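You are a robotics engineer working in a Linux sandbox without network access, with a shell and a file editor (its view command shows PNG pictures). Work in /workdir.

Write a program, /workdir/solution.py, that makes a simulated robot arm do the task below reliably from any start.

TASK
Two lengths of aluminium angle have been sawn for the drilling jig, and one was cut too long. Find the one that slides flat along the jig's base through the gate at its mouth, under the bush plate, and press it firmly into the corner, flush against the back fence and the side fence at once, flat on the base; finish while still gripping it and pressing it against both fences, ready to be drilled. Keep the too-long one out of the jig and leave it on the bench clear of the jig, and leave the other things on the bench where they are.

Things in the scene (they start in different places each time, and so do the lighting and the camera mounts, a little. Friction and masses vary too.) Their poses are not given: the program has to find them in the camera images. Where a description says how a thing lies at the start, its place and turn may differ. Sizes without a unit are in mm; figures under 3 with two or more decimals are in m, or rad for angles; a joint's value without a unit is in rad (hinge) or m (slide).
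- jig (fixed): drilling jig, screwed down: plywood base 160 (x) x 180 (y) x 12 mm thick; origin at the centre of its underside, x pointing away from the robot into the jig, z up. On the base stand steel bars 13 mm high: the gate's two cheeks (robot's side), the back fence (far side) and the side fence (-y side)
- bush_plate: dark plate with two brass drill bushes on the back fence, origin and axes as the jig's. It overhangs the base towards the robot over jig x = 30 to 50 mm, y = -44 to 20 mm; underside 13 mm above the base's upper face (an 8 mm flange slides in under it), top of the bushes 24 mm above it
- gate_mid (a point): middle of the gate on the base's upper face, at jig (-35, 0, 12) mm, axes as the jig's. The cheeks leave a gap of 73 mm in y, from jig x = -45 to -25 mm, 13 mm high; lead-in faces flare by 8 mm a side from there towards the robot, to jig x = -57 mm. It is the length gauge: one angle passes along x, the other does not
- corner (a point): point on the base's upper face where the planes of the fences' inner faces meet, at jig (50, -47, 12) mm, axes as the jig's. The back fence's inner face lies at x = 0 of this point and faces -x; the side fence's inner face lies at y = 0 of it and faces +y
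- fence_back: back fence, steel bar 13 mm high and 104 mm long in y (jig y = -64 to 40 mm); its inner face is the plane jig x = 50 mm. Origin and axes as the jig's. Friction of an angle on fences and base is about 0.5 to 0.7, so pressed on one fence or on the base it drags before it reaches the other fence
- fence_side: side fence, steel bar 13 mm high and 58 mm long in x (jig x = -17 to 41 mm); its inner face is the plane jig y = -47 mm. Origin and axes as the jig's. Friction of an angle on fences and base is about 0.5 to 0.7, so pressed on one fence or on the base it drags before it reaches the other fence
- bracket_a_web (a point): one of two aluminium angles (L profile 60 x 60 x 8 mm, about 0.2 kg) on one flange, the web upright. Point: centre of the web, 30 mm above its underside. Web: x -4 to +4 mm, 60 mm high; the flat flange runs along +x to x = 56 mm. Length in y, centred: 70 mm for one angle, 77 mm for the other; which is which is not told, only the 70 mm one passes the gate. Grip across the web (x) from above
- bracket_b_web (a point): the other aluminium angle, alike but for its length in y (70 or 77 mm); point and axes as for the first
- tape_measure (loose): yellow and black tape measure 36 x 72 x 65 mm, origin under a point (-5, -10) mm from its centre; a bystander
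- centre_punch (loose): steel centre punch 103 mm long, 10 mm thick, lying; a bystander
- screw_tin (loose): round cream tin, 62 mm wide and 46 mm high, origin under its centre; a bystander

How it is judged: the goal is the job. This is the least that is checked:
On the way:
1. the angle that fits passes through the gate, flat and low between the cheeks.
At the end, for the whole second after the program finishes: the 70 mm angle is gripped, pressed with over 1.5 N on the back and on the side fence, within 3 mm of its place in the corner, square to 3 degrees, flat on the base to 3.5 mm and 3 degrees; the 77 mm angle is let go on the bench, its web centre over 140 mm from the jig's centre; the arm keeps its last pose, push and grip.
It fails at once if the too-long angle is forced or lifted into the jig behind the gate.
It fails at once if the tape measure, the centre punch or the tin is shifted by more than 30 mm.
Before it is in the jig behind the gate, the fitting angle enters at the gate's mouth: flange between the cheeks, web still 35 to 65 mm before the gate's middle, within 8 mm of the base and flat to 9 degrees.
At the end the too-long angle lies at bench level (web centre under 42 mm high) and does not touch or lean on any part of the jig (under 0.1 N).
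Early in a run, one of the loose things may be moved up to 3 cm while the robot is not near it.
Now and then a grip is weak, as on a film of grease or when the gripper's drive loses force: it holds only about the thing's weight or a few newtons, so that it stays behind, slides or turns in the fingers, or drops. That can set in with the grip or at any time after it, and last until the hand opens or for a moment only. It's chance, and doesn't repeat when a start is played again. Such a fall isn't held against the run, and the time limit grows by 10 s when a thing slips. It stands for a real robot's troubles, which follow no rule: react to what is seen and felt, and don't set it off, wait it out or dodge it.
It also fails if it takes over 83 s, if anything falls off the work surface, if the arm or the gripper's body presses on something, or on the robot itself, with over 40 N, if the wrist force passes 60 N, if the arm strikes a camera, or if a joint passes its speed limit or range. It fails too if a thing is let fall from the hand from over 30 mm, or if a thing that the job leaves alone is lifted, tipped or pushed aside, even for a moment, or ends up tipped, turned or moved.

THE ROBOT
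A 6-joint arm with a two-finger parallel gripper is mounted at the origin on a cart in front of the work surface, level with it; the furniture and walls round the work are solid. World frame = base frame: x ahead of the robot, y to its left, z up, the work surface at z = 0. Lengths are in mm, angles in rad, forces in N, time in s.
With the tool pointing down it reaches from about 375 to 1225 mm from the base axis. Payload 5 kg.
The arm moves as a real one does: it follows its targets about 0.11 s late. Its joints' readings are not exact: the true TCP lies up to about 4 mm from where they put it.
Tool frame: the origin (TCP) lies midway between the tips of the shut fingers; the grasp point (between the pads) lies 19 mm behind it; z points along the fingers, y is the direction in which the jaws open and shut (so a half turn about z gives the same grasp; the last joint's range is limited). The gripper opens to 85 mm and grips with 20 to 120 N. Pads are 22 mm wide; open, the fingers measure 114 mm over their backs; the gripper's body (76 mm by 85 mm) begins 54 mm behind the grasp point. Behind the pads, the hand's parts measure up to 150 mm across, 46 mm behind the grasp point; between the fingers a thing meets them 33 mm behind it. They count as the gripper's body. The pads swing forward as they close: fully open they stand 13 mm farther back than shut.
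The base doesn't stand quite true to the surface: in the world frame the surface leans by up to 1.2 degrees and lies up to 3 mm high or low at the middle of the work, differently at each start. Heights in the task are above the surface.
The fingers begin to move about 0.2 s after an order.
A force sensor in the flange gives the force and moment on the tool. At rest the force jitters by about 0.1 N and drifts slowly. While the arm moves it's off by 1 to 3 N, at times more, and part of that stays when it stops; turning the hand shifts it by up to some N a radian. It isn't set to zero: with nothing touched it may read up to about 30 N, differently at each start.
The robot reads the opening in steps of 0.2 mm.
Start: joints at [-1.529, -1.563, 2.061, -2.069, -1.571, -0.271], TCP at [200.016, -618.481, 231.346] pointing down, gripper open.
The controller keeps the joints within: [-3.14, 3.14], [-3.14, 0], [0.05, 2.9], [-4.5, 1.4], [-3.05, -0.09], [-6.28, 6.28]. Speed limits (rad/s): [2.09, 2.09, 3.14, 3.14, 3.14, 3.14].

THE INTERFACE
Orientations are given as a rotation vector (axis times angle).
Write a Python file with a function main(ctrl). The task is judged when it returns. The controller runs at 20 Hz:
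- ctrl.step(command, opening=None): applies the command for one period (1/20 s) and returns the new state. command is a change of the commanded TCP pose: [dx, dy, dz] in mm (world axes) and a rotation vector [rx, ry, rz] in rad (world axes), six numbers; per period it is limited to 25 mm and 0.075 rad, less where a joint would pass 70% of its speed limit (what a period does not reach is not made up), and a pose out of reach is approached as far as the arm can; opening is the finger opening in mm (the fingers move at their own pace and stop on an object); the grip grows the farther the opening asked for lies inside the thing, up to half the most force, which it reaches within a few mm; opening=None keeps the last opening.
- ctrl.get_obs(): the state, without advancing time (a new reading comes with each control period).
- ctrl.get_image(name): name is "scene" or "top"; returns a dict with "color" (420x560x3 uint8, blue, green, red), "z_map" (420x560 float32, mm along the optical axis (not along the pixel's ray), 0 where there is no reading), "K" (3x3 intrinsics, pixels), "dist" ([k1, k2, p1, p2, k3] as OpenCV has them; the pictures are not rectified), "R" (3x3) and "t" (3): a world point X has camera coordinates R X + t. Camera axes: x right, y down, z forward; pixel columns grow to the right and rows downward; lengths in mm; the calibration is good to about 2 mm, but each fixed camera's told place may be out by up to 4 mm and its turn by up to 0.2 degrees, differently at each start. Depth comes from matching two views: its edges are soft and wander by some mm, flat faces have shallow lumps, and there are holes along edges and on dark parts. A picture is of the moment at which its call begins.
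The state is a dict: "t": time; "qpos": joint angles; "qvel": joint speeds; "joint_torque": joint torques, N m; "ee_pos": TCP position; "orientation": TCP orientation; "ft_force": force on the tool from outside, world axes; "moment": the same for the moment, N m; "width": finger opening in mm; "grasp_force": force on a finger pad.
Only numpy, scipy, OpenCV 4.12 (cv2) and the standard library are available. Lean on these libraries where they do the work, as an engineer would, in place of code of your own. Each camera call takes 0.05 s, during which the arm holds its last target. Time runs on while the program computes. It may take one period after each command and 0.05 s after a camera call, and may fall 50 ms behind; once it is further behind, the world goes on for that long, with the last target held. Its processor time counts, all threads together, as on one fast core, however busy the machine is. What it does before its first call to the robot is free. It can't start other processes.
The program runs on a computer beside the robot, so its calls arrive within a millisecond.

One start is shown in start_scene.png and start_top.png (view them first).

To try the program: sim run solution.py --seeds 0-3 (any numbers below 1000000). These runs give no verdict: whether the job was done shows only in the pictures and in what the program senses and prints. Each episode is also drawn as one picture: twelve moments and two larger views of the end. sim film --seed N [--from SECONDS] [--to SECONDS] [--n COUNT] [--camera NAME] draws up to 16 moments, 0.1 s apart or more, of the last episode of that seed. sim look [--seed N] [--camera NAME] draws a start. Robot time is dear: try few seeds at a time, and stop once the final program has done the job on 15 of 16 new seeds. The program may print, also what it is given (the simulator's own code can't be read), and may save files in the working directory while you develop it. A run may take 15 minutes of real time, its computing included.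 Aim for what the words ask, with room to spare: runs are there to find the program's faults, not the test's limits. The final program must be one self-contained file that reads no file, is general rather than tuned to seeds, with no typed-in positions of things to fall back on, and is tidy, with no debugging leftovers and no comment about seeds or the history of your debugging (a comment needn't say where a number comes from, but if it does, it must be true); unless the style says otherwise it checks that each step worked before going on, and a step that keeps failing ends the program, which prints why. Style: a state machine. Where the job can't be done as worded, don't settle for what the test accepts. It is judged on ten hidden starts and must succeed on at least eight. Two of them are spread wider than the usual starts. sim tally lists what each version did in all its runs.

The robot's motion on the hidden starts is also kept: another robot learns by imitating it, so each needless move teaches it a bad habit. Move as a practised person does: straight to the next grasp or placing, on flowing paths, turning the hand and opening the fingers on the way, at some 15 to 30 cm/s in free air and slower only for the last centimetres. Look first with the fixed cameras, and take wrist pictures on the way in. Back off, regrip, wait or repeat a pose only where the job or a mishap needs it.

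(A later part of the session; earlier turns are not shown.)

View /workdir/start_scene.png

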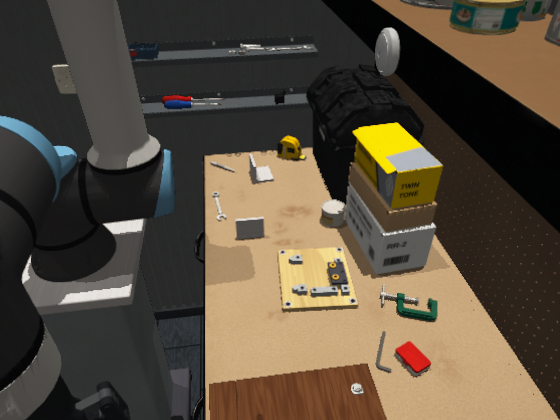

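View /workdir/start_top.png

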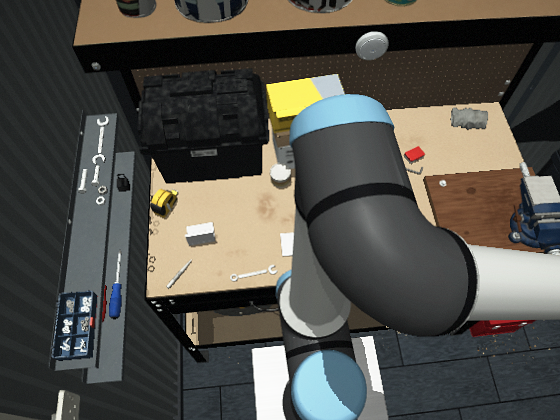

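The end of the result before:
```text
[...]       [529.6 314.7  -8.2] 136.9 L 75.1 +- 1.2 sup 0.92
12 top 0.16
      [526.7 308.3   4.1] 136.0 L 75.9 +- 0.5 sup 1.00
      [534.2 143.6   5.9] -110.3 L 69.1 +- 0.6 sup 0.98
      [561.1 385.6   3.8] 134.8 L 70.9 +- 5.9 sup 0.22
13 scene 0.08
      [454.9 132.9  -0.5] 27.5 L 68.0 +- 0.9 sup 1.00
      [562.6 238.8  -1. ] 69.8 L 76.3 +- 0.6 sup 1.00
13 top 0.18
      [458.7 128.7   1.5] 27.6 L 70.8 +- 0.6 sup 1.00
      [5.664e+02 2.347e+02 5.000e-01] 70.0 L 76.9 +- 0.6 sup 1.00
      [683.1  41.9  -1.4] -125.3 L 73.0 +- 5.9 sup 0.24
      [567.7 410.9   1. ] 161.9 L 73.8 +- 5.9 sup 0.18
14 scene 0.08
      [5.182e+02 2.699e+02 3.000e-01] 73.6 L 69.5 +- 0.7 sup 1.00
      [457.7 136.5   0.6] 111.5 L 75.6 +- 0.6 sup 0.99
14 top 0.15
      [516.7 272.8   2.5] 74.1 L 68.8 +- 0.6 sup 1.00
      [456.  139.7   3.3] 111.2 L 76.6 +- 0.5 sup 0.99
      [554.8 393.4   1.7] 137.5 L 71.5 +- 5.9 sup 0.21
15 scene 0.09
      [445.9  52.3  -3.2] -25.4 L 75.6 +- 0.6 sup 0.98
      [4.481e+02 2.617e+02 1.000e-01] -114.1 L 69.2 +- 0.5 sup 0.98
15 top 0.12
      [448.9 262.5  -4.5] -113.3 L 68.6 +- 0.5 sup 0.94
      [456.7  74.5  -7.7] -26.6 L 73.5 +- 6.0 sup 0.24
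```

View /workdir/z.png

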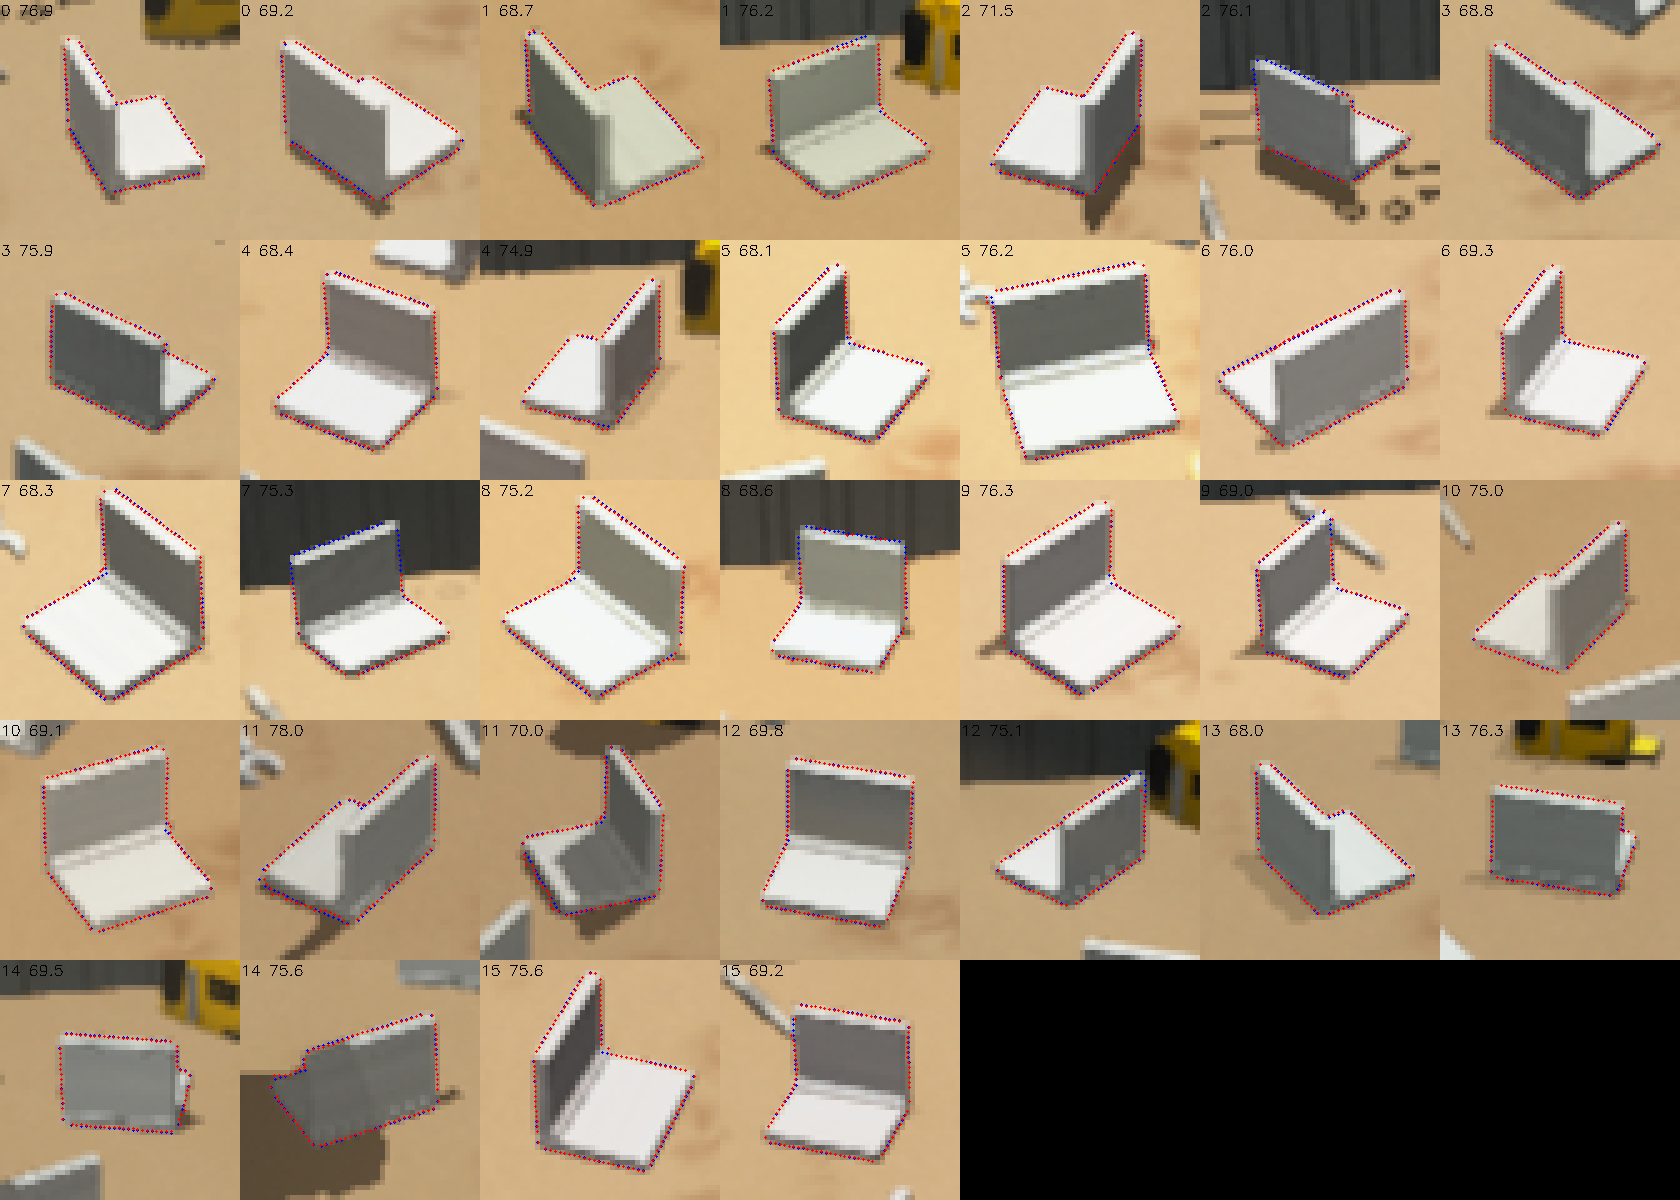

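```bash
cd /workdir; cat > mot.py <<'E'


# ---------------------------------------------------------------- moving

DT = 0.05
SPEED, ACCEL, TURN_RATE = 280.0, 700.0, 1.25
TOOL_IN_HAND = np.array([[0, 1, 0], [1, 0, 0], [0, 0, -1.0]])


def rounded(points, blend):
    """A dense polyline through the first and last point, its corners cut by parabolas."""
    points = np.asarray(points, float)
    legs = np.linalg.norm(np.diff(points, axis=0), axis=1)
    room = legs / 2
    room[[0, -1]] = legs[[0, -1]]
    u = np.linspace(0, 1, 30)[:, None]
    knots = [points[:1]]
    for i in range(1, len(points) - 1):
        before = (points[i - 1] - points[i]) * min(blend, room[i - 1]) / max(legs[i - 1], 1e-6)
        after = (points[i + 1] - points[i]) * min(blend, room[i]) / max(legs[i], 1e-6)
        knots.append(points[i] + (1 - u) ** 2 * before + u ** 2 * after)
    knots = np.vstack(knots + [points[-1:]])
    along = np.r_[0, np.cumsum(np.linalg.norm(np.diff(knots, axis=0), axis=1))]
    even = np.linspace(0, along[-1], max(int(along[-1] / 2), 10))
    return np.stack([np.interp(even, along, c) for c in knots.T], 1)


def with_turn(path, yaw_from, yaw_to):
    """Add a yaw to each point, turning gently while the path runs sideways."""
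    across = np.r_[0, np.cumsum(np.linalg.norm(np.diff(path[:, :2], axis=0), axis=1) + 1e-3)]
    u = across / across[-1]
    return np.c_[path, yaw_from + (yaw_to - yaw_from) * (u + u * u * (3 - 2 * u)) / 2]


def timed(path, start_speed, end_speed, top_speed):
    """One pose per period along a path of (x, y, z, yaw), within the speed limits."""
    delta = np.diff(path, axis=0)
    ds = np.maximum(np.hypot(np.linalg.norm(delta[:, :3], axis=1), 100 * delta[:, 3]), 1e-6)
    heading = delta[:, :3] / ds[:, None]
    bend = np.r_[0, np.linalg.norm(np.diff(heading, axis=0), axis=1) / ds[1:]]
    limit = np.minimum(TURN_RATE * ds / (np.abs(delta[:, 3]) + 1e-9), np.sqrt(1.3 * ACCEL / (bend + 1e-9)))
    v = np.minimum(np.r_[limit, end_speed], top_speed)
    v[0] = min(v[0], start_speed)
    for i in range(len(ds)):
        v[i + 1] = min(v[i + 1], np.sqrt(v[i] ** 2 + 2 * ACCEL * ds[i]))
    for i in reversed(range(len(ds))):
        v[i] = min(v[i], np.sqrt(v[i + 1] ** 2 + 1.2 * ACCEL * ds[i]))
    t = np.r_[0, np.cumsum(2 * ds / (v[1:] + v[:-1] + 1e-6))]
    ticks = np.linspace(0, t[-1], int(np.ceil(t[-1] / DT)) + 1)[1:]
    return np.stack([np.interp(ticks, t, c) for c in path.T], 1)


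class Arm:
    """The hand, square to the bench; a pose is the TCP's (x, y, z, yaw) in the bench's frame.

    At yaw 0 the jaws open along x."""

    def __init__(self, ctrl, bench):
        self.ctrl, self.bench = ctrl, bench
        self.obs = ctrl.get_obs()
        self.turn = Rotation.from_rotvec(self.obs["orientation"])
        jaws = self.turn.as_matrix()[:, 1] @ bench.R
        self.target = np.r_[self.position, np.arctan2(jaws[1], jaws[0])]
        self.speed = 0.0
        self.bias = self.obs["ft_force"]

    @property
    def position(self):
        return self.bench.to_local(self.obs["ee_pos"])

    @property
    def force(self):
        return (self.obs["ft_force"] - self.bias) @ self.bench.R

    def tare(self):
        self.bias = self.obs["ft_force"]

    def step(self, pose=None, opening=None):
        pose = self.target if pose is None else np.array(pose, float)
        wanted = Rotation.from_matrix(self.bench.R @ rot_z(pose[3]) @ TOOL_IN_HAND)
        spin = (wanted * self.turn.inv()).as_rotvec()
        spin[:2] = np.clip(spin[:2], -0.003, 0.003)
        shift = self.bench.R @ (pose - self.target)[:3]
        self.obs = self.ctrl.step(np.r_[shift, spin], opening)
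        self.turn = Rotation.from_rotvec(spin) * self.turn
        self.target, self.speed = pose, np.linalg.norm(shift) / DT

    def travel(self, path, end_speed=0.0, top_speed=SPEED):
        """Follow a path, yielding the periods still to go; the caller may break off."""
        poses = timed(path, self.speed, end_speed, top_speed)
        for left, pose in zip(range(len(poses) - 1, -1, -1), poses):
            self.step(pose)
            yield left
E
cat > log.py <<'E'

import pickle as _pk
class Spy:
    def __init__(s,c): s.c=c;s.L=[];s.I=[];s.tag=''
    def get_obs(s): return s.c.get_obs()
    def get_image(s,n):
        t=s.c.get_obs()['t'];im=s.c.get_image(n);s.I.append((t,n,im));return im
    def step(s,cmd,opening=None):
        o=s.c.step(cmd,opening);s.L.append((dict(o),np.array(cmd),opening,s.tag));return o
    def dump(s,extra=None):
        k='%d'%abs(s.L[0][0]['ft_force'][0]*1e6)
        _pk.dump((s.L,s.I,extra),open('d/n%s.pkl'%k,'wb'));print('FILE',k)
E
cat > ex.py <<'E'

def main(c):
    ctrl=Spy(c)
    try: go(ctrl)
    finally: ctrl.dump(X)
X={}
def go(ctrl):
    sc=Camera(ctrl.get_image('scene'));tp=Camera(ctrl.get_image('top'))
    jw=find_jig(sc);F=[s for s in find_angles(sc) if s.support>.5];a=min(F,key=lambda s:s.length)
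    pl=.7*sc.plane+.3*tp.plane;z=(sc.plane+tp.plane)@[500,0,1]/2*.5;pl[2]+=z-pl@[500,0,1]
    bench=plane_frame(pl);arm=Arm(ctrl,bench)
    jig=Frame(rot_z(sc.bench.yaw_of(jw)),sc.bench.to_local(jw.p)*(1,1,0));jy=sc.bench.yaw_of(jw)
    X.update(jig=(jig.R,jig.p),bench=(bench.R,bench.p))
    p=sc.bench.to_local(a.pose.p);ay=sc.bench.yaw_of(a.pose);hy=arm.target[3]+wrap(ay-arm.target[3],np.pi)
    print(p,ay,a.length,ctrl.get_obs()['t'])
    arm.step(opening=40);ctrl.tag='reach'
    for left in arm.travel(with_turn(rounded([arm.target[:3],(500,-200,190),(*p[:2],115)],300),arm.target[3],hy)):pass
    ctrl.get_image('scene');ctrl.get_image('top');ctrl.tag='down'
    for left in arm.travel(with_turn(rounded([arm.target[:3],(*p[:2],19)],300),hy,hy),top_speed=150):pass
    ctrl.tag='grip'
    for i in range(20):arm.step(opening=0)
    m=jig.to_world((-120,0,19+12+9));ctrl.tag='carry'
    for left in arm.travel(with_turn(rounded([arm.target[:3],(*p[:2],110),(*m[:2],110),m],60),hy,hy+wrap(jy-ay))):pass
    ctrl.get_image('scene');ctrl.get_image('top')
    ctrl.tag='rest'
    for i in range(6):arm.step()
    arm.tare();ctrl.tag='touch'
    def mv(x=0,y=0,z=0): arm.step(arm.target+np.r_[jig.R@(x,y,z),0])
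    f=lambda:arm.force@jig.R
    for i in range(80):
        mv(z=-.3)
        if f()[2]>5:break
    for i in range(6):arm.step()
    ctrl.get_image('scene');ctrl.get_image('top')
    for i in range(20):
        mv(z=.1)
        if f()[2]<1.5:break
    ctrl.tag='slide'
    for i in range(200):
        F=f();mv(x=np.clip(1+F[0]*.15,-.2,1),y=np.clip(.1*(F[1]-np.clip(F[1],-1,1)),-.5,.5),z=np.clip(.03*(F[2]-np.clip(F[2],-9,3)),0,.3))
        if jig.to_local(arm.target[:3])[0]>-15:break
    ctrl.get_image('scene');ctrl.get_image('top')
    ctrl.tag='side'
    for i in range(80):
        mv(y=-.3)
        if f()[1]>5:break
    ctrl.tag='back'
    for i in range(80):
        mv(x=.3)
        if f()[0]<-10:break
    ctrl.tag='press'
    for i in range(30):
        F=f();mv(x=np.clip(.02*(14+F[0]),-.2,.2),y=np.clip(-.02*(14-F[1]),-.2,.2))
    ctrl.tag='hold'
    for i in range(20):arm.step()
    ctrl.get_image('scene');ctrl.get_image('top')
E
cat per.py mot.py log.py ex.py > e.py
cat > ren.py <<'E'
import re,os
t=open('o.txt').read();print(re.sub(r' *FILE \d+\n','',t))
for blk in re.split(r'(?m)^(?=seed \d+:)',t):
    m=re.search(r'seed (\d+):.*?FILE (\d+)',blk,re.S)
    if m: os.rename(f'd/n{m[2]}.pkl',f'd/r{m[1]}.pkl')
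E
sim run e.py --seeds 0 > o.txt; python3 ren.py
cat > show.py <<'E'
import pickle,numpy as np,sys
L,I,X=pickle.load(open(f'd/r{sys.argv[1]}.pkl','rb'))
t0,t1,st=(float(sys.argv[2]),float(sys.argv[3]),int(sys.argv[4])) if len(sys.argv)>2 else (0,99,1)
R=X['bench'][0]@X['jig'][0];p=X['bench'][0]@X['jig'][1]+X['bench'][1]
c=L[0][0]['ee_pos'].copy();b=L[0][0]['ft_force'];bm=L[0][0]['moment']
np.set_printoptions(precision=2,suppress=True,floatmode='fixed',linewidth=200)
for i,(o,cmd,op,tag) in enumerate(L):
    c=c+cmd[:3]
    if t0<=o['t']<=t1 and i%st==0: print('%.2f %-6s'%(o['t'],tag[:8]),(c-p)@R,(o['ee_pos']-c)@R,'F',(o['ft_force']-b)@R,'M',(o['moment']-bm)@R,'%.1f %.0f'%(o['width'],o['grasp_force']))
E
python3 show.py 0 0 99 2
```

```text
seed 0: ran (24.27 s, 0.12 s of it while the program computed)
  peaks (forces smoothed over 0.04 s; joint_speed as a share of its limit): {'wrist_N': 39.91, 'joint_speed': 0.26}
  printed:
    [ 4.77477103e+02 -1.24335901e+01  9.81205424e-10] 0.6295108655967057 69.23434072494297 0.225
seed 0 drawn, picture: /workdir/pics/film_17_0.png
1 run

0.28        [-259.86 -440.00  236.61] [0.00 0.00 0.00] F [0.00 0.00 0.00] M [0.00 0.00 0.00] 85.5 0
0.38 reach  [-258.41 -436.82  236.29] [-1.23 -2.67  0.27] F [-0.66 -0.32  0.51] M [-0.08  0.02 -0.01] 85.5 0
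0.47 reach  [-254.14 -427.53  235.36] [-3.87 -8.50  0.87] F [-0.26 -1.35 -0.86] M [-0.18  0.05 -0.01] 79.9 0
0.57 reach  [-247.00 -411.96  233.80] [ -6.80 -15.03   1.51] F [-1.72 -0.48 -1.40] M [-0.19  0.06  0.00] 66.2 0
0.68 reach  [-237.00 -390.17  231.62] [ -9.72 -21.46   2.15] F [-2.41 -1.05 -0.02] M [-0.19  0.09 -0.01] 51.5 0
0.78 reach  [-225.48 -365.07  229.11] [-11.39 -25.30   2.56] F [-2.21 -0.67  0.62] M [-0.11  0.04 -0.01] 40.2 0
0.88 reach  [-213.96 -339.95  226.60] [-11.66 -25.97   2.64] F [-0.86 -0.31 -0.63] M [-0.05  0.02 -0.01] 40.0 0
0.97 reach  [-202.43 -314.85  224.09] [-11.68 -26.03   2.66] F [-1.62 -0.75 -0.37] M [-0.05 -0.00 -0.01] 40.0 0
1.07 reach  [-190.91 -289.74  221.58] [-11.66 -26.03   2.66] F [-1.14  0.69 -0.01] M [-0.06  0.01 -0.01] 40.0 0
1.18 reach  [-179.40 -264.64  219.07] [-11.65 -26.03   2.66] F [-0.30 -0.82 -0.12] M [-0.06  0.00 -0.02] 40.0 0
1.27 reach  [-167.93 -239.52  216.53] [-11.60 -26.05   2.68] F [-1.37 -0.45  0.12] M [-0.07  0.00 -0.02] 40.0 0
1.38 reach  [-156.80 -214.28  213.82] [-11.28 -26.18   2.84] F [-1.21  0.86 -1.45] M [-0.07  0.01 -0.01] 40.0 0
1.48 reach  [-146.22 -188.83  210.83] [-10.77 -26.37   3.10] F [-1.09  0.02  0.04] M [-0.07  0.02 -0.01] 40.0 0
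1.57 reach  [-136.30 -163.16  207.51] [-10.10 -26.59   3.42] F [-1.49 -0.01  0.02] M [-0.08 -0.00 -0.01] 40.0 0
1.68 reach  [-126.99 -137.30  203.89] [ -9.46 -26.79   3.74] F [-1.23 -0.94 -0.00] M [-0.07  0.01 -0.01] 40.0 0
1.77 reach  [-118.48 -111.23  199.88] [ -8.66 -27.01   4.12] F [-1.62  0.64 -0.41] M [-0.08 -0.01 -0.03] 40.0 0
1.88 reach  [-110.71  -84.98  195.53] [ -7.88 -27.20   4.48] F [-0.65 -0.32 -0.11] M [-0.08 -0.01 -0.03] 40.0 0
1.98 reach  [-103.88  -58.54  190.74] [ -6.92 -27.41   4.95] F [-0.90 -1.02  0.06] M [-0.08 -0.02 -0.02] 40.0 0
2.08 reach  [-97.99 -31.96 185.53] [ -5.96 -27.55   5.36] F [-1.42 -0.47 -0.17] M [-0.09  0.00 -0.01] 40.0 0
2.17 reach  [-93.12  -5.26 179.87] [ -4.92 -27.67   5.81] F [-2.46 -0.47 -0.01] M [-0.09 -0.00 -0.02] 40.0 0
2.27 reach  [-89.47  21.52 173.70] [ -3.69 -27.75   6.33] F [-1.04  0.36  0.55] M [-0.10  0.01 -0.02] 40.0 0
2.38 reach  [-87.14  47.08 167.34] [ -2.36 -26.67   6.56] F [-2.50 -0.59 -0.00] M [-0.07 -0.00 -0.02] 40.0 0
2.48 reach  [-86.00  73.77 160.18] [ -1.09 -27.37   7.28] F [-2.11 -0.40 -0.27] M [-0.13 -0.01 -0.02] 40.0 0
2.58 reach  [-86.27  99.54 152.71] [  0.28 -26.71   7.61] F [-2.03 -0.77  0.48] M [-0.09 -0.02 -0.03] 40.0 0
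2.67 reach  [-88.07 125.38 144.60] [  1.88 -26.73   8.29] F [-1.25  0.05 -0.31] M [-0.10 -0.01 -0.03] 40.0 0
2.77 reach  [-91.09 148.66 136.73] [  3.17 -24.52   8.19] F [-1.12  0.82 -1.50] M [-0.03  0.00 -0.02] 40.0 0
2.88 reach  [-94.57 167.80 129.85] [  3.67 -20.56   7.27] F [-1.14 -0.12 -0.36] M [-0.02 -0.00 -0.02] 40.0 0
2.98 reach  [-98.10 182.87 124.12] [  3.78 -16.39   6.17] F [-1.51  0.34 -0.30] M [-0.00  0.01 -0.03] 40.0 0
3.08 reach  [-101.12  194.04  119.71] [  3.21 -12.30   4.77] F [-1.94  0.95  0.20] M [-0.03  0.02 -0.02] 40.0 0
3.17 reach  [-103.36  201.37  116.71] [ 2.41 -8.32  3.32] F [-2.24  0.00 -0.64] M [-0.03  0.03 -0.03] 40.0 0
3.27 reach  [-104.36  204.64  115.37] [ 1.17 -4.11  1.62] F [-2.10  0.37  0.22] M [-0.01  0.05 -0.03] 40.0 0
3.48 down   [-104.64  205.55  113.06] [ 0.02 -0.19  1.93] F [-2.42 -0.24  0.50] M [-0.09  0.04 -0.03] 40.0 0
3.58 down   [-104.64  205.55  104.07] [ 0.20 -0.05  8.16] F [-2.09 -0.38  0.82] M [-0.10  0.03 -0.03] 40.0 0
3.67 down   [-104.64  205.55   89.57] [ 0.29 -0.04 13.90] F [-2.75 -0.29  0.91] M [-0.10  0.03 -0.02] 40.0 0
3.77 down   [-104.64  205.55   74.59] [ 0.26 -0.05 15.35] F [-1.62 -0.89  0.87] M [-0.11  0.01 -0.02] 40.0 0
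3.88 down   [-104.64  205.55   59.61] [ 0.18 -0.04 15.48] F [-1.45  0.42  0.30] M [-0.10  0.02 -0.02] 40.0 0
3.98 down   [-104.64  205.55   44.66] [ 0.15 -0.04 15.45] F [-1.97 -0.33 -0.02] M [-0.10  0.01 -0.03] 40.0 0
4.08 down   [-104.64  205.55   32.10] [ 0.10 -0.03 13.33] F [-1.44 -0.53  0.39] M [-0.10  0.01 -0.02] 40.0 0
4.17 down   [-104.64  205.55   23.75] [ 0.02 -0.03  9.36] F [-1.82 -0.78 -0.38] M [-0.10  0.01 -0.03] 40.0 0
4.28 down   [-104.64  205.55   20.03] [-0.14 -0.00  4.58] F [-1.71 -0.17 -0.40] M [-0.11  0.02 -0.02] 40.0 0
4.38 grip   [-104.64  205.55   19.00] [-0.15 -0.00  1.46] F [-2.51 -0.03 -0.51] M [-0.10  0.02 -0.03] 40.0 0
4.47 grip   [-104.64  205.55   19.00] [-0.11 -0.00  0.15] F [-1.86  0.11 -0.26] M [-0.10  0.01 -0.03] 40.0 0
4.58 grip   [-104.64  205.55   19.00] [-0.04 -0.01 -0.00] F [-1.89 -0.24 -0.03] M [-0.11  0.01 -0.03] 34.2 0
4.67 grip   [-104.64  205.55   19.00] [-0.01 -0.01 -0.01] F [-2.05 -0.21 -0.02] M [-0.10  0.01 -0.03] 19.3 0
4.78 grip   [-104.64  205.55   19.00] [ 0.14 -0.02  0.11] F [-1.77 -0.92 -1.71] M [-0.17  0.03 -0.02] 7.3 58
4.88 grip   [-104.64  205.55   19.00] [ 0.13 -0.03  0.09] F [-1.95 -0.22  1.69] M [-0.08  0.02 -0.02] 7.3 59
4.97 grip   [-104.64  205.55   19.00] [ 0.13 -0.03  0.09] F [-1.95 -0.22  1.44] M [-0.08  0.02 -0.02] 7.3 59
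5.08 grip   [-104.64  205.55   19.00] [ 0.13 -0.03  0.09] F [-1.86 -0.22  1.58] M [-0.09  0.01 -0.03] 7.3 59
5.17 grip   [-104.64  205.55   19.00] [ 0.13 -0.03  0.09] F [-2.04 -0.23  1.66] M [-0.09  0.02 -0.02] 7.3 59
5.28 grip   [-104.64  205.55   19.00] [ 0.13 -0.04  0.08] F [-2.03 -0.21  1.64] M [-0.08  0.02 -0.02] 7.3 59
5.38 carry  [-104.64  205.55   20.31] [ 0.11 -0.03 -1.18] F [-1.59 -0.21 -1.97] M [-0.13 -0.05 -0.02] 7.3 59
5.47 carry  [-104.64  205.55   26.63] [-0.30  0.02 -5.97] F [-2.09 -0.32 -3.65] M [-0.13  0.05 -0.03] 7.3 59
5.58 carry  [-104.64  205.55   40.14] [ -0.44   0.02 -12.94] F [-2.21 -0.11 -4.04] M [-0.12  0.06 -0.02] 7.3 59
5.67 carry  [-104.67  205.06   60.14] [ -0.37   0.50 -19.77] F [-1.53 -0.05 -3.69] M [-0.11  0.06 -0.03] 7.3 59
5.78 carry  [-105.01  200.60   79.48] [  0.11   3.92 -20.30] F [-1.70 -0.25 -2.90] M [-0.01  0.05 -0.02] 7.3 59
5.88 carry  [-105.76  190.48   95.07] [  0.75   9.30 -16.85] F [-1.24  0.24 -1.92] M [ 0.04  0.03 -0.02] 7.3 59
5.97 carry  [-106.82  176.30  104.54] [  1.21  13.80 -11.00] F [-1.17  0.68 -1.08] M [ 0.05  0.04 -0.01] 7.3 59
6.08 carry  [-108.24  157.39  109.34] [ 1.57 18.56 -5.90] F [-1.83  2.14 -1.86] M [ 0.06  0.06 -0.01] 7.3 59
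6.17 carry  [-110.01  133.62  110.00] [ 1.95 23.54 -1.56] F [-1.80  0.76 -0.42] M [ 0.08  0.03 -0.00] 7.3 58
6.28 carry  [-111.86  108.97  110.00] [ 2.03 25.23 -0.28] F [-1.66  0.47 -2.29] M [ 0.01  0.02 -0.01] 7.3 58
6.38 carry  [-113.69   84.43  110.00] [ 2.02 25.42 -0.14] F [ 0.82  0.42 -3.04] M [-0.01  0.00 -0.00] 7.3 58
6.47 carry  [-115.48   60.45  110.00] [ 1.94 24.91 -0.15] F [ 0.14  0.25 -2.35] M [-0.01 -0.02  0.01] 7.3 58
6.58 carry  [-117.04   39.64  107.90] [ 1.76 22.14  1.74] F [ 0.63 -0.76 -2.12] M [-0.04 -0.04  0.01] 7.3 58
6.67 carry  [-118.32   22.45  100.96] [ 1.57 18.45  6.24] F [ 1.95 -0.84 -1.39] M [-0.07 -0.02  0.01] 7.3 58
6.78 carry  [-119.28    9.62   88.41] [ 1.30 14.01 11.91] F [ 1.84 -1.18 -1.66] M [-0.07 -0.05  0.02] 7.3 58
6.88 carry  [-119.81    2.57   72.24] [ 0.86  8.30 15.87] F [ 2.89 -1.38 -0.72] M [-0.11 -0.06  0.01] 7.3 58
6.97 carry  [-119.98    0.32   58.24] [ 0.33  3.30 14.63] F [ 2.38 -0.95 -2.11] M [-0.07 -0.06  0.02] 7.3 58
7.08 carry  [-120.00    0.01   48.11] [-0.07  0.87 10.98] F [ 2.55 -0.71 -2.27] M [ 0.01 -0.08  0.01] 7.3 58
7.17 carry  [-120.00    0.01   42.03] [-0.22  0.24  6.86] F [ 2.15 -0.09 -2.90] M [ 0.06 -0.08  0.02] 7.3 58
7.28 carry  [-120.00    0.01   40.00] [-0.33  0.22  2.79] F [ 2.81 -0.60 -3.39] M [ 0.06 -0.08  0.01] 7.3 58
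7.47 rest   [-120.00    0.01   40.00] [-0.22  0.15 -0.12] F [ 2.90 -0.79 -2.77] M [ 0.04 -0.09  0.01] 7.3 58
7.58 rest   [-120.00    0.01   40.00] [-0.17  0.12 -0.15] F [ 2.88 -0.59 -2.53] M [ 0.05 -0.09  0.01] 7.3 58
7.67 rest   [-120.00    0.01   40.00] [-0.16  0.12 -0.15] F [ 2.91 -0.61 -2.53] M [ 0.05 -0.09  0.01] 7.3 58
7.78 touch  [-120.00    0.01   39.40] [-0.15  0.10  0.35] F [ 2.96 -0.39 -2.52] M [ 0.05 -0.09  0.02] 7.3 58
7.88 touch  [-120.00    0.01   38.80] [-0.15  0.11  0.47] F [ 3.03 -0.25 -2.39] M [ 0.05 -0.10  0.01] 7.3 58
7.97 touch  [-120.00    0.01   38.20] [-0.15  0.11  0.48] F [ 2.68 -0.75 -2.47] M [ 0.05 -0.10  0.01] 7.3 58
8.07 touch  [-120.00    0.01   37.60] [-0.16  0.11  0.48] F [ 3.00 -0.02 -2.40] M [ 0.06 -0.09  0.01] 7.3 58
8.18 touch  [-120.00    0.01   37.00] [-0.16  0.11  0.48] F [ 2.70 -0.23 -2.28] M [ 0.05 -0.09  0.01] 7.3 58
8.28 touch  [-120.00    0.01   36.40] [-0.16  0.11  0.48] F [ 2.63 -0.49 -2.16] M [ 0.05 -0.08  0.01] 7.3 58
8.38 touch  [-120.00    0.01   35.80] [-0.16  0.11  0.48] F [ 2.50 -0.95 -2.28] M [ 0.04 -0.08  0.01] 7.3 58
8.47 touch  [-120.00    0.01   35.20] [-0.16  0.11  0.48] F [ 2.50 -0.77 -1.89] M [ 0.05 -0.08  0.01] 7.3 58
8.57 touch  [-120.00    0.01   34.60] [-0.16  0.11  0.48] F [ 2.56 -0.62 -2.36] M [ 0.06 -0.08  0.01] 7.3 58
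8.68 touch  [-120.00    0.01   34.00] [-0.16  0.12  0.48] F [ 2.50 -0.78 -2.46] M [ 0.06 -0.08  0.01] 7.3 58
8.78 touch  [-120.00    0.01   33.40] [-0.16  0.11  0.48] F [ 3.16 -0.49 -2.46] M [ 0.05 -0.09  0.01] 7.3 58
8.88 touch  [-120.00    0.01   32.80] [-0.16  0.11  0.48] F [ 2.46 -0.52 -2.63] M [ 0.06 -0.08  0.02] 7.3 58
8.97 touch  [-120.00    0.01   32.20] [-0.16  0.11  0.48] F [ 2.58 -1.14 -2.10] M [ 0.04 -0.08  0.01] 7.3 58
9.07 touch  [-120.00    0.01   31.60] [-0.16  0.11  0.48] F [ 2.24 -1.16 -2.21] M [ 0.03 -0.07  0.01] 7.3 58
9.18 touch  [-120.00    0.01   31.00] [-0.13  0.09  0.51] F [ 0.73 -0.31  2.90] M [0.18 0.13 0.02] 7.3 59
9.28 touch  [-120.00    0.01   31.00] [ 0.19 -0.14  0.33] F [-1.20  0.98 10.87] M [0.54 0.42 0.06] 7.3 60
9.38 touch  [-120.00    0.01   31.00] [ 0.29 -0.20  0.31] F [-0.98  1.15 10.97] M [0.59 0.43 0.07] 7.3 60
9.47 touch  [-120.00    0.01   31.00] [ 0.30 -0.20  0.31] F [-1.11  1.19 10.95] M [0.60 0.45 0.07] 7.3 60
9.68 touch  [-120.00    0.01   31.20] [ 0.30 -0.20  0.14] F [ 1.26 -0.18  6.62] M [ 0.33 -0.13  0.06] 7.3 60
9.78 touch  [-120.00    0.01   31.40] [ 0.27 -0.16  0.02] F [ 3.40 -1.03  1.80] M [ 0.06 -0.56 -0.00] 7.3 59
9.88 touch  [-120.00    0.01   31.60] [ 0.14 -0.09 -0.10] F [ 3.05 -0.94  0.23] M [ 0.01 -0.36 -0.01] 7.3 59
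9.97 touch  [-120.00    0.01   31.80] [-0.00  0.00 -0.22] F [ 2.56 -1.19 -1.04] M [ 0.01 -0.21 -0.01] 7.3 58
10.07 slide  [-118.18    0.01   31.80] [-1.58  0.10 -0.16] F [ 1.93 -0.63 -1.65] M [ 0.04 -0.02  0.01] 7.3 58
10.18 slide  [-116.39    0.01   31.80] [-1.97  0.11 -0.14] F [ 2.64 -0.43 -2.44] M [ 0.05 -0.08  0.02] 7.3 58
10.28 slide  [-114.57    0.01   31.80] [-2.02  0.11 -0.13] F [ 2.38 -1.33 -2.52] M [ 0.04 -0.08  0.02] 7.3 58
10.38 slide  [-112.71    0.01   31.80] [-2.05  0.10 -0.13] F [ 2.18 -0.64 -2.33] M [ 0.06 -0.06  0.02] 7.3 58
10.47 slide  [-110.90    0.01   31.80] [-2.04  0.10 -0.13] F [ 2.40 -0.11 -2.37] M [ 0.07 -0.05  0.01] 7.3 58
10.57 slide  [-109.14    0.01   31.80] [-1.97  0.09 -0.12] F [ 1.92 -0.66 -2.02] M [ 0.05 -0.06  0.01] 7.3 58
10.68 slide  [-107.38    0.01   31.80] [-1.97  0.09 -0.12] F [ 2.30 -0.76 -1.73] M [ 0.05 -0.05  0.01] 7.3 58
10.78 slide  [-105.58    0.01   31.80] [-1.99  0.09 -0.12] F [ 1.53 -0.76 -1.69] M [ 0.06 -0.03  0.01] 7.3 58
10.88 slide  [-103.94    0.01   31.80] [-1.88  0.08 -0.11] F [ 1.62 -0.55 -1.83] M [ 0.06 -0.02  0.01] 7.3 58
10.97 slide  [-102.29    0.01   31.80] [-1.86  0.08 -0.11] F [ 2.21 -0.72 -2.19] M [ 0.06 -0.04  0.02] 7.3 58
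11.07 slide  [-100.52    0.01   31.80] [-1.93  0.08 -0.11] F [ 1.58 -0.57 -2.49] M [ 0.05 -0.02  0.01] 7.3 58
11.18 slide  [-98.91   0.01  31.80] [-1.82  0.07 -0.10] F [ 1.26 -0.83 -2.31] M [ 0.05 -0.03  0.01] 7.3 58
11.28 slide  [-97.39   0.01  31.80] [-1.82  0.14 -0.15] F [-4.98  2.51  4.72] M [0.96 1.47 0.00] 7.3 60
11.38 slide  [-97.77   0.53  32.08] [-0.48 -0.18 -0.45] F [-7.64  2.05  7.47] M [ 0.86  2.28 -0.09] 7.3 60
11.47 slide  [-97.74   0.70  32.29] [-0.46 -0.04 -0.43] F [-0.31 -0.83 -3.76] M [ 0.00  0.65 -0.09] 7.3 58
11.57 slide  [-96.41   0.70  32.29] [-1.38  0.14 -0.22] F [ 1.87 -0.11 -2.92] M [ 0.17 -0.01  0.03] 7.3 58
11.68 slide  [-94.77   0.70  32.29] [-1.81  0.15 -0.17] F [ 1.97 -0.63 -2.72] M [ 0.19 -0.03  0.03] 7.3 58
11.78 slide  [-92.98   0.70  32.29] [-2.02  0.15 -0.17] F [ 2.26 -0.18 -2.60] M [ 0.22 -0.04  0.03] 7.3 58
11.88 slide  [-91.20   0.70  32.29] [-2.04  0.16 -0.18] F [ 2.21 -0.27 -3.11] M [ 0.24 -0.04  0.04] 7.3 58
11.97 slide  [-89.34   0.70  32.29] [-2.12  0.16 -0.18] F [ 2.54 -0.28 -3.07] M [ 0.24 -0.03  0.04] 7.3 58
12.07 slide  [-87.50   0.70  32.29] [-2.11  0.16 -0.18] F [ 2.25  0.35 -2.95] M [ 0.26 -0.04  0.04] 7.3 58
12.18 slide  [-85.66   0.70  32.29] [-2.11  0.17 -0.18] F [ 2.08  0.02 -3.30] M [ 0.27 -0.01  0.04] 7.3 58
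12.28 slide  [-83.95   0.70  32.29] [-2.01  0.16 -0.19] F [ 1.30  0.70 -2.81] M [0.30 0.01 0.03] 7.3 58
12.38 slide  [-82.40   0.78  32.29] [-1.85  0.10 -0.18] F [ 1.54  0.36 -2.55] M [ 0.24 -0.01  0.03] 7.3 58
12.47 slide  [-80.78   0.78  32.29] [-1.87  0.12 -0.17] F [ 1.99 -0.03 -2.37] M [ 0.15 -0.06  0.02] 7.3 58
12.57 slide  [-79.03   0.78  32.29] [-1.97  0.12 -0.16] F [ 2.25  0.30 -2.58] M [ 0.14 -0.05  0.03] 7.3 58
12.68 slide  [-77.25   0.78  32.29] [-2.01  0.13 -0.16] F [ 2.05 -0.27 -2.95] M [ 0.16 -0.05  0.02] 7.3 58
12.78 slide  [-75.50   0.78  32.29] [-2.01  0.13 -0.17] F [ 2.21  0.46 -2.92] M [ 0.19 -0.05  0.03] 7.3 58
12.88 slide  [-73.67   0.79  32.29] [-2.08  0.13 -0.17] F [ 2.02 -0.21 -2.54] M [ 0.15 -0.04  0.01] 7.3 58
12.97 slide  [-71.89   0.79  32.29] [-2.05  0.13 -0.17] F [ 2.68 -0.53 -2.44] M [ 0.16 -0.05  0.01] 7.3 58
13.07 slide  [-70.00   0.79  32.29] [-2.12  0.14 -0.17] F [ 2.70  0.16 -2.58] M [ 0.19 -0.05  0.02] 7.3 58
13.18 slide  [-68.17   0.79  32.29] [-2.08  0.14 -0.17] F [ 1.94  0.08 -2.50] M [ 0.21 -0.03  0.02] 7.3 58
13.28 slide  [-66.44   0.79  32.29] [-2.00  0.14 -0.18] F [ 1.83 -0.48 -3.37] M [ 0.19 -0.03  0.01] 7.3 58
13.38 slide  [-64.78   0.79  32.29] [-1.94  0.15 -0.18] F [ 1.74  0.18 -2.77] M [ 0.22 -0.02  0.01] 7.3 58
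13.47 slide  [-63.17   0.80  32.29] [-1.88  0.14 -0.18] F [ 1.21  0.12 -2.59] M [ 0.24 -0.01  0.02] 7.3 58
13.57 slide  [-61.64   0.80  32.29] [-1.81  0.14 -0.18] F [ 2.02 -0.18 -2.95] M [ 0.22 -0.03  0.01] 7.3 58
13.68 slide  [-59.91   0.80  32.29] [-1.96  0.15 -0.18] F [ 2.10 -0.15 -2.72] M [ 0.20 -0.03  0.02] 7.3 58
13.78 slide  [-58.18   0.80  32.29] [-1.99  0.15 -0.18] F [ 2.24  0.02 -2.51] M [ 0.23 -0.03  0.02] 7.3 58
13.88 slide  [-56.44   0.80  32.29] [-1.99  0.15 -0.18] F [ 1.53  0.60 -2.41] M [ 0.26 -0.02  0.03] 7.3 58
13.97 slide  [-54.84   0.82  32.29] [-1.90  0.14 -0.18] F [ 0.96  0.07 -1.72] M [ 0.23 -0.01  0.02] 7.3 58
14.07 slide  [-53.31   0.82  32.29] [-1.83  0.14 -0.18] F [ 1.92  0.39 -2.51] M [ 0.23 -0.02  0.01] 7.3 58
14.18 slide  [-51.62   0.82  32.29] [-1.93  0.15 -0.18] F [ 1.75  0.30 -2.43] M [ 0.22 -0.04  0.01] 7.3 58
14.28 slide  [-49.97   0.83  32.29] [-1.92  0.14 -0.19] F [ 1.87 -0.11 -2.71] M [ 0.24 -0.02  0.02] 7.3 58
14.38 slide  [-48.26   0.83  32.29] [-1.96  0.15 -0.19] F [ 2.08 -0.24 -2.48] M [ 0.23 -0.02  0.01] 7.3 58
14.47 slide  [-46.53   0.83  32.29] [-1.99  0.15 -0.19] F [ 2.20 -0.13 -2.63] M [ 0.24 -0.03  0.01] 7.3 58
14.57 slide  [-44.78   0.83  32.29] [-2.02  0.16 -0.19] F [ 1.93 -0.20 -2.61] M [ 0.25 -0.02  0.01] 7.3 58
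14.68 slide  [-43.06   0.83  32.29] [-2.00  0.16 -0.19] F [ 2.21  0.49 -3.24] M [ 0.29 -0.03  0.01] 7.3 58
14.78 slide  [-41.33   0.84  32.29] [-2.00  0.16 -0.20] F [ 2.26  0.34 -2.59] M [ 0.29 -0.02  0.01] 7.3 58
14.88 slide  [-39.59   0.84  32.29] [-2.00  0.16 -0.20] F [ 2.29 -0.22 -2.92] M [ 0.27 -0.03  0.01] 7.3 58
14.97 slide  [-37.77   0.84  32.29] [-2.08  0.16 -0.20] F [ 1.76  0.46 -2.86] M [ 0.29 -0.01  0.00] 7.3 58
15.07 slide  [-36.11   0.85  32.29] [-1.97  0.16 -0.20] F [ 1.74  0.06 -2.25] M [ 0.28 -0.01 -0.00] 7.3 58
15.18 slide  [-34.53   0.85  32.29] [-1.87  0.16 -0.20] F [ 1.63  0.13 -2.38] M [ 0.29 -0.01 -0.00] 7.3 58
15.28 slide  [-32.88   0.85  32.29] [-1.92  0.16 -0.20] F [ 2.09  0.05 -2.72] M [ 0.28 -0.01  0.01] 7.3 58
15.38 slide  [-31.17   0.85  32.29] [-1.97  0.17 -0.20] F [ 2.18 -0.24 -2.87] M [ 0.29 -0.01 -0.01] 7.3 58
15.47 slide  [-29.36   0.85  32.29] [-2.07  0.17 -0.20] F [ 1.63  0.02 -2.91] M [ 0.29  0.01 -0.01] 7.3 58
15.57 slide  [-27.74   0.85  32.29] [-1.95  0.17 -0.21] F [ 2.19 -0.36 -2.57] M [ 0.31 -0.02 -0.00] 7.3 58
15.68 slide  [-25.85   0.88  32.29] [-2.15  0.15 -0.21] F [ 2.86  0.52 -2.95] M [ 0.31 -0.03  0.00] 7.3 58
15.78 slide  [-23.87   0.91  32.29] [-2.25  0.12 -0.20] F [ 2.11  0.57 -3.13] M [ 0.26 -0.02 -0.00] 7.3 58
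15.88 slide  [-22.15   0.93  32.29] [-2.04  0.11 -0.18] F [ 1.88  0.08 -2.67] M [ 0.18 -0.04  0.01] 7.3 58
15.97 slide  [-20.44   0.94  32.29] [-1.97  0.11 -0.18] F [ 1.89  0.54 -2.88] M [ 0.17 -0.05  0.01] 7.3 58
16.07 slide  [-18.68   0.96  32.29] [-2.01  0.10 -0.18] F [ 2.25 -0.24 -2.57] M [ 0.11 -0.05  0.01] 7.3 58
16.18 slide  [-16.90   0.96  32.29] [-2.02  0.10 -0.17] F [ 2.11 -0.43 -2.81] M [ 0.09 -0.05  0.01] 7.3 58
16.27 slide  [-15.11   0.96  32.29] [-2.03  0.09 -0.16] F [ 2.28 -0.62 -2.52] M [ 0.06 -0.07  0.01] 7.3 58
16.48 side   [-14.20   0.66  32.29] [-0.31  0.36 -0.14] F [ 2.38 -0.14 -2.90] M [ 0.07 -0.09  0.01] 7.3 58
16.57 side   [-14.20   0.06  32.29] [-0.20  0.62 -0.16] F [ 2.33 -0.31 -2.97] M [ 0.07 -0.07  0.01] 7.3 58
16.68 side   [-14.20  -0.54  32.29] [-0.18  0.70 -0.16] F [ 2.16 -0.13 -2.83] M [ 0.07 -0.07  0.02] 7.3 58
16.77 side   [-14.20  -1.14  32.29] [-0.18  0.71 -0.16] F [ 2.15 -0.19 -3.07] M [ 0.06 -0.07  0.02] 7.3 58
16.88 side   [-14.20  -1.74  32.29] [-0.18  0.71 -0.16] F [ 2.64 -0.23 -2.79] M [ 0.06 -0.09  0.02] 7.3 58
16.98 side   [-14.20  -2.34  32.29] [-0.17  0.71 -0.16] F [ 2.35 -0.66 -2.92] M [ 0.06 -0.07  0.01] 7.3 58
17.07 side   [-14.20  -2.94  32.29] [-0.18  0.71 -0.17] F [ 2.62 -0.13 -2.38] M [ 0.07 -0.09  0.02] 7.3 58
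17.18 side   [-14.20  -3.54  32.29] [-0.18  0.71 -0.16] F [ 2.41 -0.23 -2.55] M [ 0.06 -0.08  0.01] 7.3 58
17.27 side   [-14.20  -4.14  32.29] [-0.17  0.71 -0.16] F [ 2.70 -0.42 -2.86] M [ 0.05 -0.08  0.02] 7.3 58
17.38 side   [-14.20  -4.74  32.29] [-0.17  0.71 -0.16] F [ 2.62 -0.72 -3.00] M [ 0.06 -0.08  0.01] 7.3 58
17.48 side   [-14.20  -5.34  32.29] [-0.18  0.71 -0.16] F [ 2.47 -0.70 -3.14] M [ 0.03 -0.07 -0.00] 7.3 58
17.57 side   [-14.20  -5.94  32.29] [-0.18  0.71 -0.16] F [ 2.15 -0.86 -3.54] M [ 0.04 -0.07  0.01] 7.3 58
17.68 side   [-14.20  -6.54  32.29] [-0.17  0.71 -0.16] F [ 1.98 -0.75 -3.51] M [ 0.04 -0.06  0.01] 7.3 58
17.77 side   [-14.20  -7.14  32.29] [-0.17  0.71 -0.16] F [ 2.02 -0.08 -3.18] M [ 0.07 -0.06  0.02] 7.3 58
17.88 side   [-14.20  -7.74  32.29] [-0.18  0.71 -0.16] F [ 2.16  0.04 -3.32] M [ 0.06 -0.06  0.02] 7.3 58
17.98 side   [-14.20  -8.34  32.29] [-0.18  0.72 -0.16] F [ 2.24 -0.03 -2.55] M [ 0.07 -0.07  0.01] 7.3 58
18.07 side   [-14.20  -8.94  32.29] [-0.18  0.71 -0.16] F [ 2.78  0.27 -2.44] M [ 0.07 -0.09  0.02] 7.3 58
18.18 side   [-14.20  -9.54  32.29] [-0.18  0.71 -0.16] F [ 2.87  0.04 -3.03] M [ 0.07 -0.09  0.02] 7.3 58
18.27 side   [-14.20 -10.14  32.29] [-0.18  0.71 -0.16] F [ 2.53 -0.30 -2.94] M [ 0.07 -0.08  0.01] 7.3 58
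18.38 side   [-14.20 -10.74  32.29] [-0.22  0.99 -0.23] F [1.66 7.14 1.37] M [2.18 0.06 0.01] 7.3 59
18.48 back   [-13.60 -10.74  32.29] [-0.80  0.91 -0.30] F [-1.75 12.56  7.24] M [ 3.66  0.91 -0.01] 7.3 60
18.57 back   [-13.00 -10.74  32.29] [-1.05  1.00 -0.33] F [-4.31 14.36 10.82] M [ 4.08  1.47 -0.04] 7.3 60
18.68 back   [-12.40 -10.74  32.29] [-1.11  1.00 -0.33] F [-4.42 14.82 10.34] M [ 4.14  1.49 -0.06] 7.3 60
18.77 back   [-11.80 -10.74  32.29] [-1.11  1.00 -0.33] F [-4.77 14.76 10.22] M [ 4.16  1.50 -0.06] 7.3 60
18.88 back   [-11.20 -10.74  32.29] [-1.11  1.01 -0.33] F [-4.62 14.68 10.19] M [ 4.16  1.50 -0.06] 7.3 60
18.98 back   [-10.60 -10.74  32.29] [-1.11  1.01 -0.33] F [-4.60 14.28 10.17] M [ 4.16  1.50 -0.06] 7.3 60
19.07 back   [-10.00 -10.74  32.29] [-1.11  1.01 -0.33] F [-4.36 14.20 10.29] M [ 4.17  1.50 -0.08] 7.3 60
19.18 back   [ -9.40 -10.74  32.29] [-1.11  1.01 -0.32] F [-4.83 15.15 10.53] M [ 4.20  1.52 -0.07] 7.3 60
19.27 back   [ -8.80 -10.74  32.29] [-1.11  1.01 -0.32] F [-4.87 15.05 10.46] M [ 4.20  1.52 -0.07] 7.3 60
19.38 back   [ -8.20 -10.74  32.29] [-1.11  1.01 -0.32] F [-5.32 14.65  9.96] M [ 4.20  1.55 -0.07] 7.3 60
19.48 back   [ -7.60 -10.74  32.29] [-1.11  1.02 -0.32] F [-5.02 14.88 10.29] M [ 4.21  1.54 -0.07] 7.3 60
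19.57 back   [ -7.00 -10.74  32.29] [-1.11  1.02 -0.32] F [-4.42 15.35 10.83] M [ 4.22  1.52 -0.06] 7.3 60
19.68 back   [ -6.40 -10.74  32.29] [-1.11  1.02 -0.31] F [-5.01 15.32 10.89] M [ 4.23  1.54 -0.06] 7.3 60
19.77 back   [ -5.80 -10.74  32.29] [-1.10  1.02 -0.31] F [-4.98 15.16 11.11] M [ 4.23  1.54 -0.06] 7.3 60
19.88 back   [ -5.20 -10.74  32.29] [-1.10  1.02 -0.31] F [-5.33 14.86 10.78] M [ 4.23  1.55 -0.06] 7.3 60
19.98 back   [ -4.60 -10.74  32.29] [-1.10  1.02 -0.31] F [-5.01 14.81 11.10] M [ 4.22  1.56 -0.06] 7.3 60
20.07 back   [ -4.00 -10.74  32.29] [-1.10  1.02 -0.31] F [-4.91 15.56 11.02] M [ 4.25  1.55 -0.07] 7.3 60
20.18 back   [ -3.40 -10.74  32.29] [-1.10  1.02 -0.31] F [-4.81 15.28 11.38] M [ 4.25  1.56 -0.07] 7.3 60
20.27 back   [ -2.80 -10.74  32.29] [-1.10  1.02 -0.31] F [-4.95 14.79 10.77] M [ 4.24  1.56 -0.07] 7.3 60
20.38 back   [ -2.20 -10.74  32.29] [-1.28  1.06 -0.36] F [-15.02  16.43  21.11] M [ 4.60  4.15 -0.06] 7.3 62
20.48 press  [ -2.48 -10.61  32.29] [-0.96  0.96 -0.38] F [-21.97  16.20  27.75] M [ 4.49  5.95 -0.06] 7.3 63
20.57 press  [ -2.82 -10.53  32.29] [-0.66  0.88 -0.36] F [-13.82  13.26  17.86] M [ 3.72  3.94 -0.05] 7.3 62
20.68 press  [ -2.87 -10.55  32.29] [-0.67  0.85 -0.34] F [-8.69 11.55 11.87] M [ 3.27  2.63 -0.05] 7.3 61
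20.77 press  [ -2.77 -10.62  32.29] [-0.76  0.91 -0.35] F [-9.62 12.15 13.31] M [ 3.45  2.84 -0.05] 7.3 61
20.88 press  [ -2.74 -10.66  32.29] [-0.79  0.94 -0.35] F [-11.53  13.09  15.99] M [ 3.71  3.32 -0.06] 7.3 61
20.98 press  [ -2.76 -10.66  32.29] [-0.76  0.94 -0.35] F [-11.88  13.58  16.19] M [ 3.80  3.38 -0.05] 7.3 61
21.07 press  [ -2.79 -10.66  32.29] [-0.74  0.93 -0.35] F [-10.96  13.50  15.24] M [ 3.76  3.19 -0.06] 7.3 61
21.18 press  [ -2.78 -10.66  32.29] [-0.75  0.93 -0.35] F [-10.91  13.28  15.12] M [ 3.73  3.12 -0.06] 7.3 61
21.27 press  [ -2.77 -10.66  32.29] [-0.76  0.93 -0.35] F [-10.92  13.52  15.36] M [ 3.75  3.17 -0.07] 7.3 61
21.38 press  [ -2.76 -10.66  32.29] [-0.77  0.93 -0.35] F [-11.28  13.42  15.87] M [ 3.78  3.24 -0.06] 7.3 61
21.48 press  [ -2.77 -10.65  32.29] [-0.75  0.93 -0.35] F [-11.31  13.59  15.71] M [ 3.78  3.23 -0.07] 7.3 61
21.57 press  [ -2.77 -10.64  32.29] [-0.75  0.92 -0.35] F [-10.95  13.53  15.43] M [ 3.75  3.19 -0.06] 7.3 61
21.68 press  [ -2.77 -10.64  32.29] [-0.75  0.93 -0.35] F [-11.01  13.26  15.16] M [ 3.73  3.18 -0.07] 7.3 61
21.77 press  [ -2.77 -10.64  32.29] [-0.76  0.93 -0.35] F [-11.04  13.40  15.32] M [ 3.76  3.19 -0.06] 7.3 61
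21.88 press  [ -2.76 -10.64  32.29] [-0.76  0.93 -0.35] F [-11.18  13.36  15.19] M [ 3.76  3.22 -0.07] 7.3 61
21.98 hold   [ -2.76 -10.64  32.29] [-0.76  0.94 -0.35] F [-11.15  13.58  15.70] M [ 3.77  3.21 -0.06] 7.3 61
22.07 hold   [ -2.76 -10.64  32.29] [-0.76  0.94 -0.35] F [-11.26  13.56  15.47] M [ 3.77  3.22 -0.07] 7.3 61
22.18 hold   [ -2.76 -10.64  32.29] [-0.76  0.93 -0.35] F [-11.36  13.55  15.70] M [ 3.77  3.23 -0.06] 7.3 61
22.27 hold   [ -2.76 -10.64  32.29] [-0.76  0.93 -0.35] F [-11.27  13.53  15.50] M [ 3.77  3.21 -0.07] 7.3 61
22.38 hold   [ -2.76 -10.64  32.29] [-0.76  0.93 -0.35] F [-11.04  13.69  15.60] M [ 3.78  3.22 -0.06] 7.3 61
22.48 hold   [ -2.76 -10.64  32.29] [-0.76  0.94 -0.35] F [-10.91  13.67  15.57] M [ 3.77  3.21 -0.05] 7.3 61
22.57 hold   [ -2.76 -10.64  32.29] [-0.76  0.93 -0.35] F [-11.34  13.74  15.58] M [ 3.77  3.22 -0.06] 7.3 61
22.68 hold   [ -2.76 -10.64  32.29] [-0.76  0.94 -0.35] F [-11.15  13.34  15.50] M [ 3.77  3.22 -0.06] 7.3 61
22.77 hold   [ -2.76 -10.64  32.29] [-0.76  0.93 -0.35] F [-11.16  13.54  15.39] M [ 3.77  3.22 -0.06] 7.3 61
22.88 hold   [ -2.76 -10.64  32.29] [-0.76  0.93 -0.35] F [-11.38  13.70  15.63] M [ 3.78  3.22 -0.06] 7.3 61
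```

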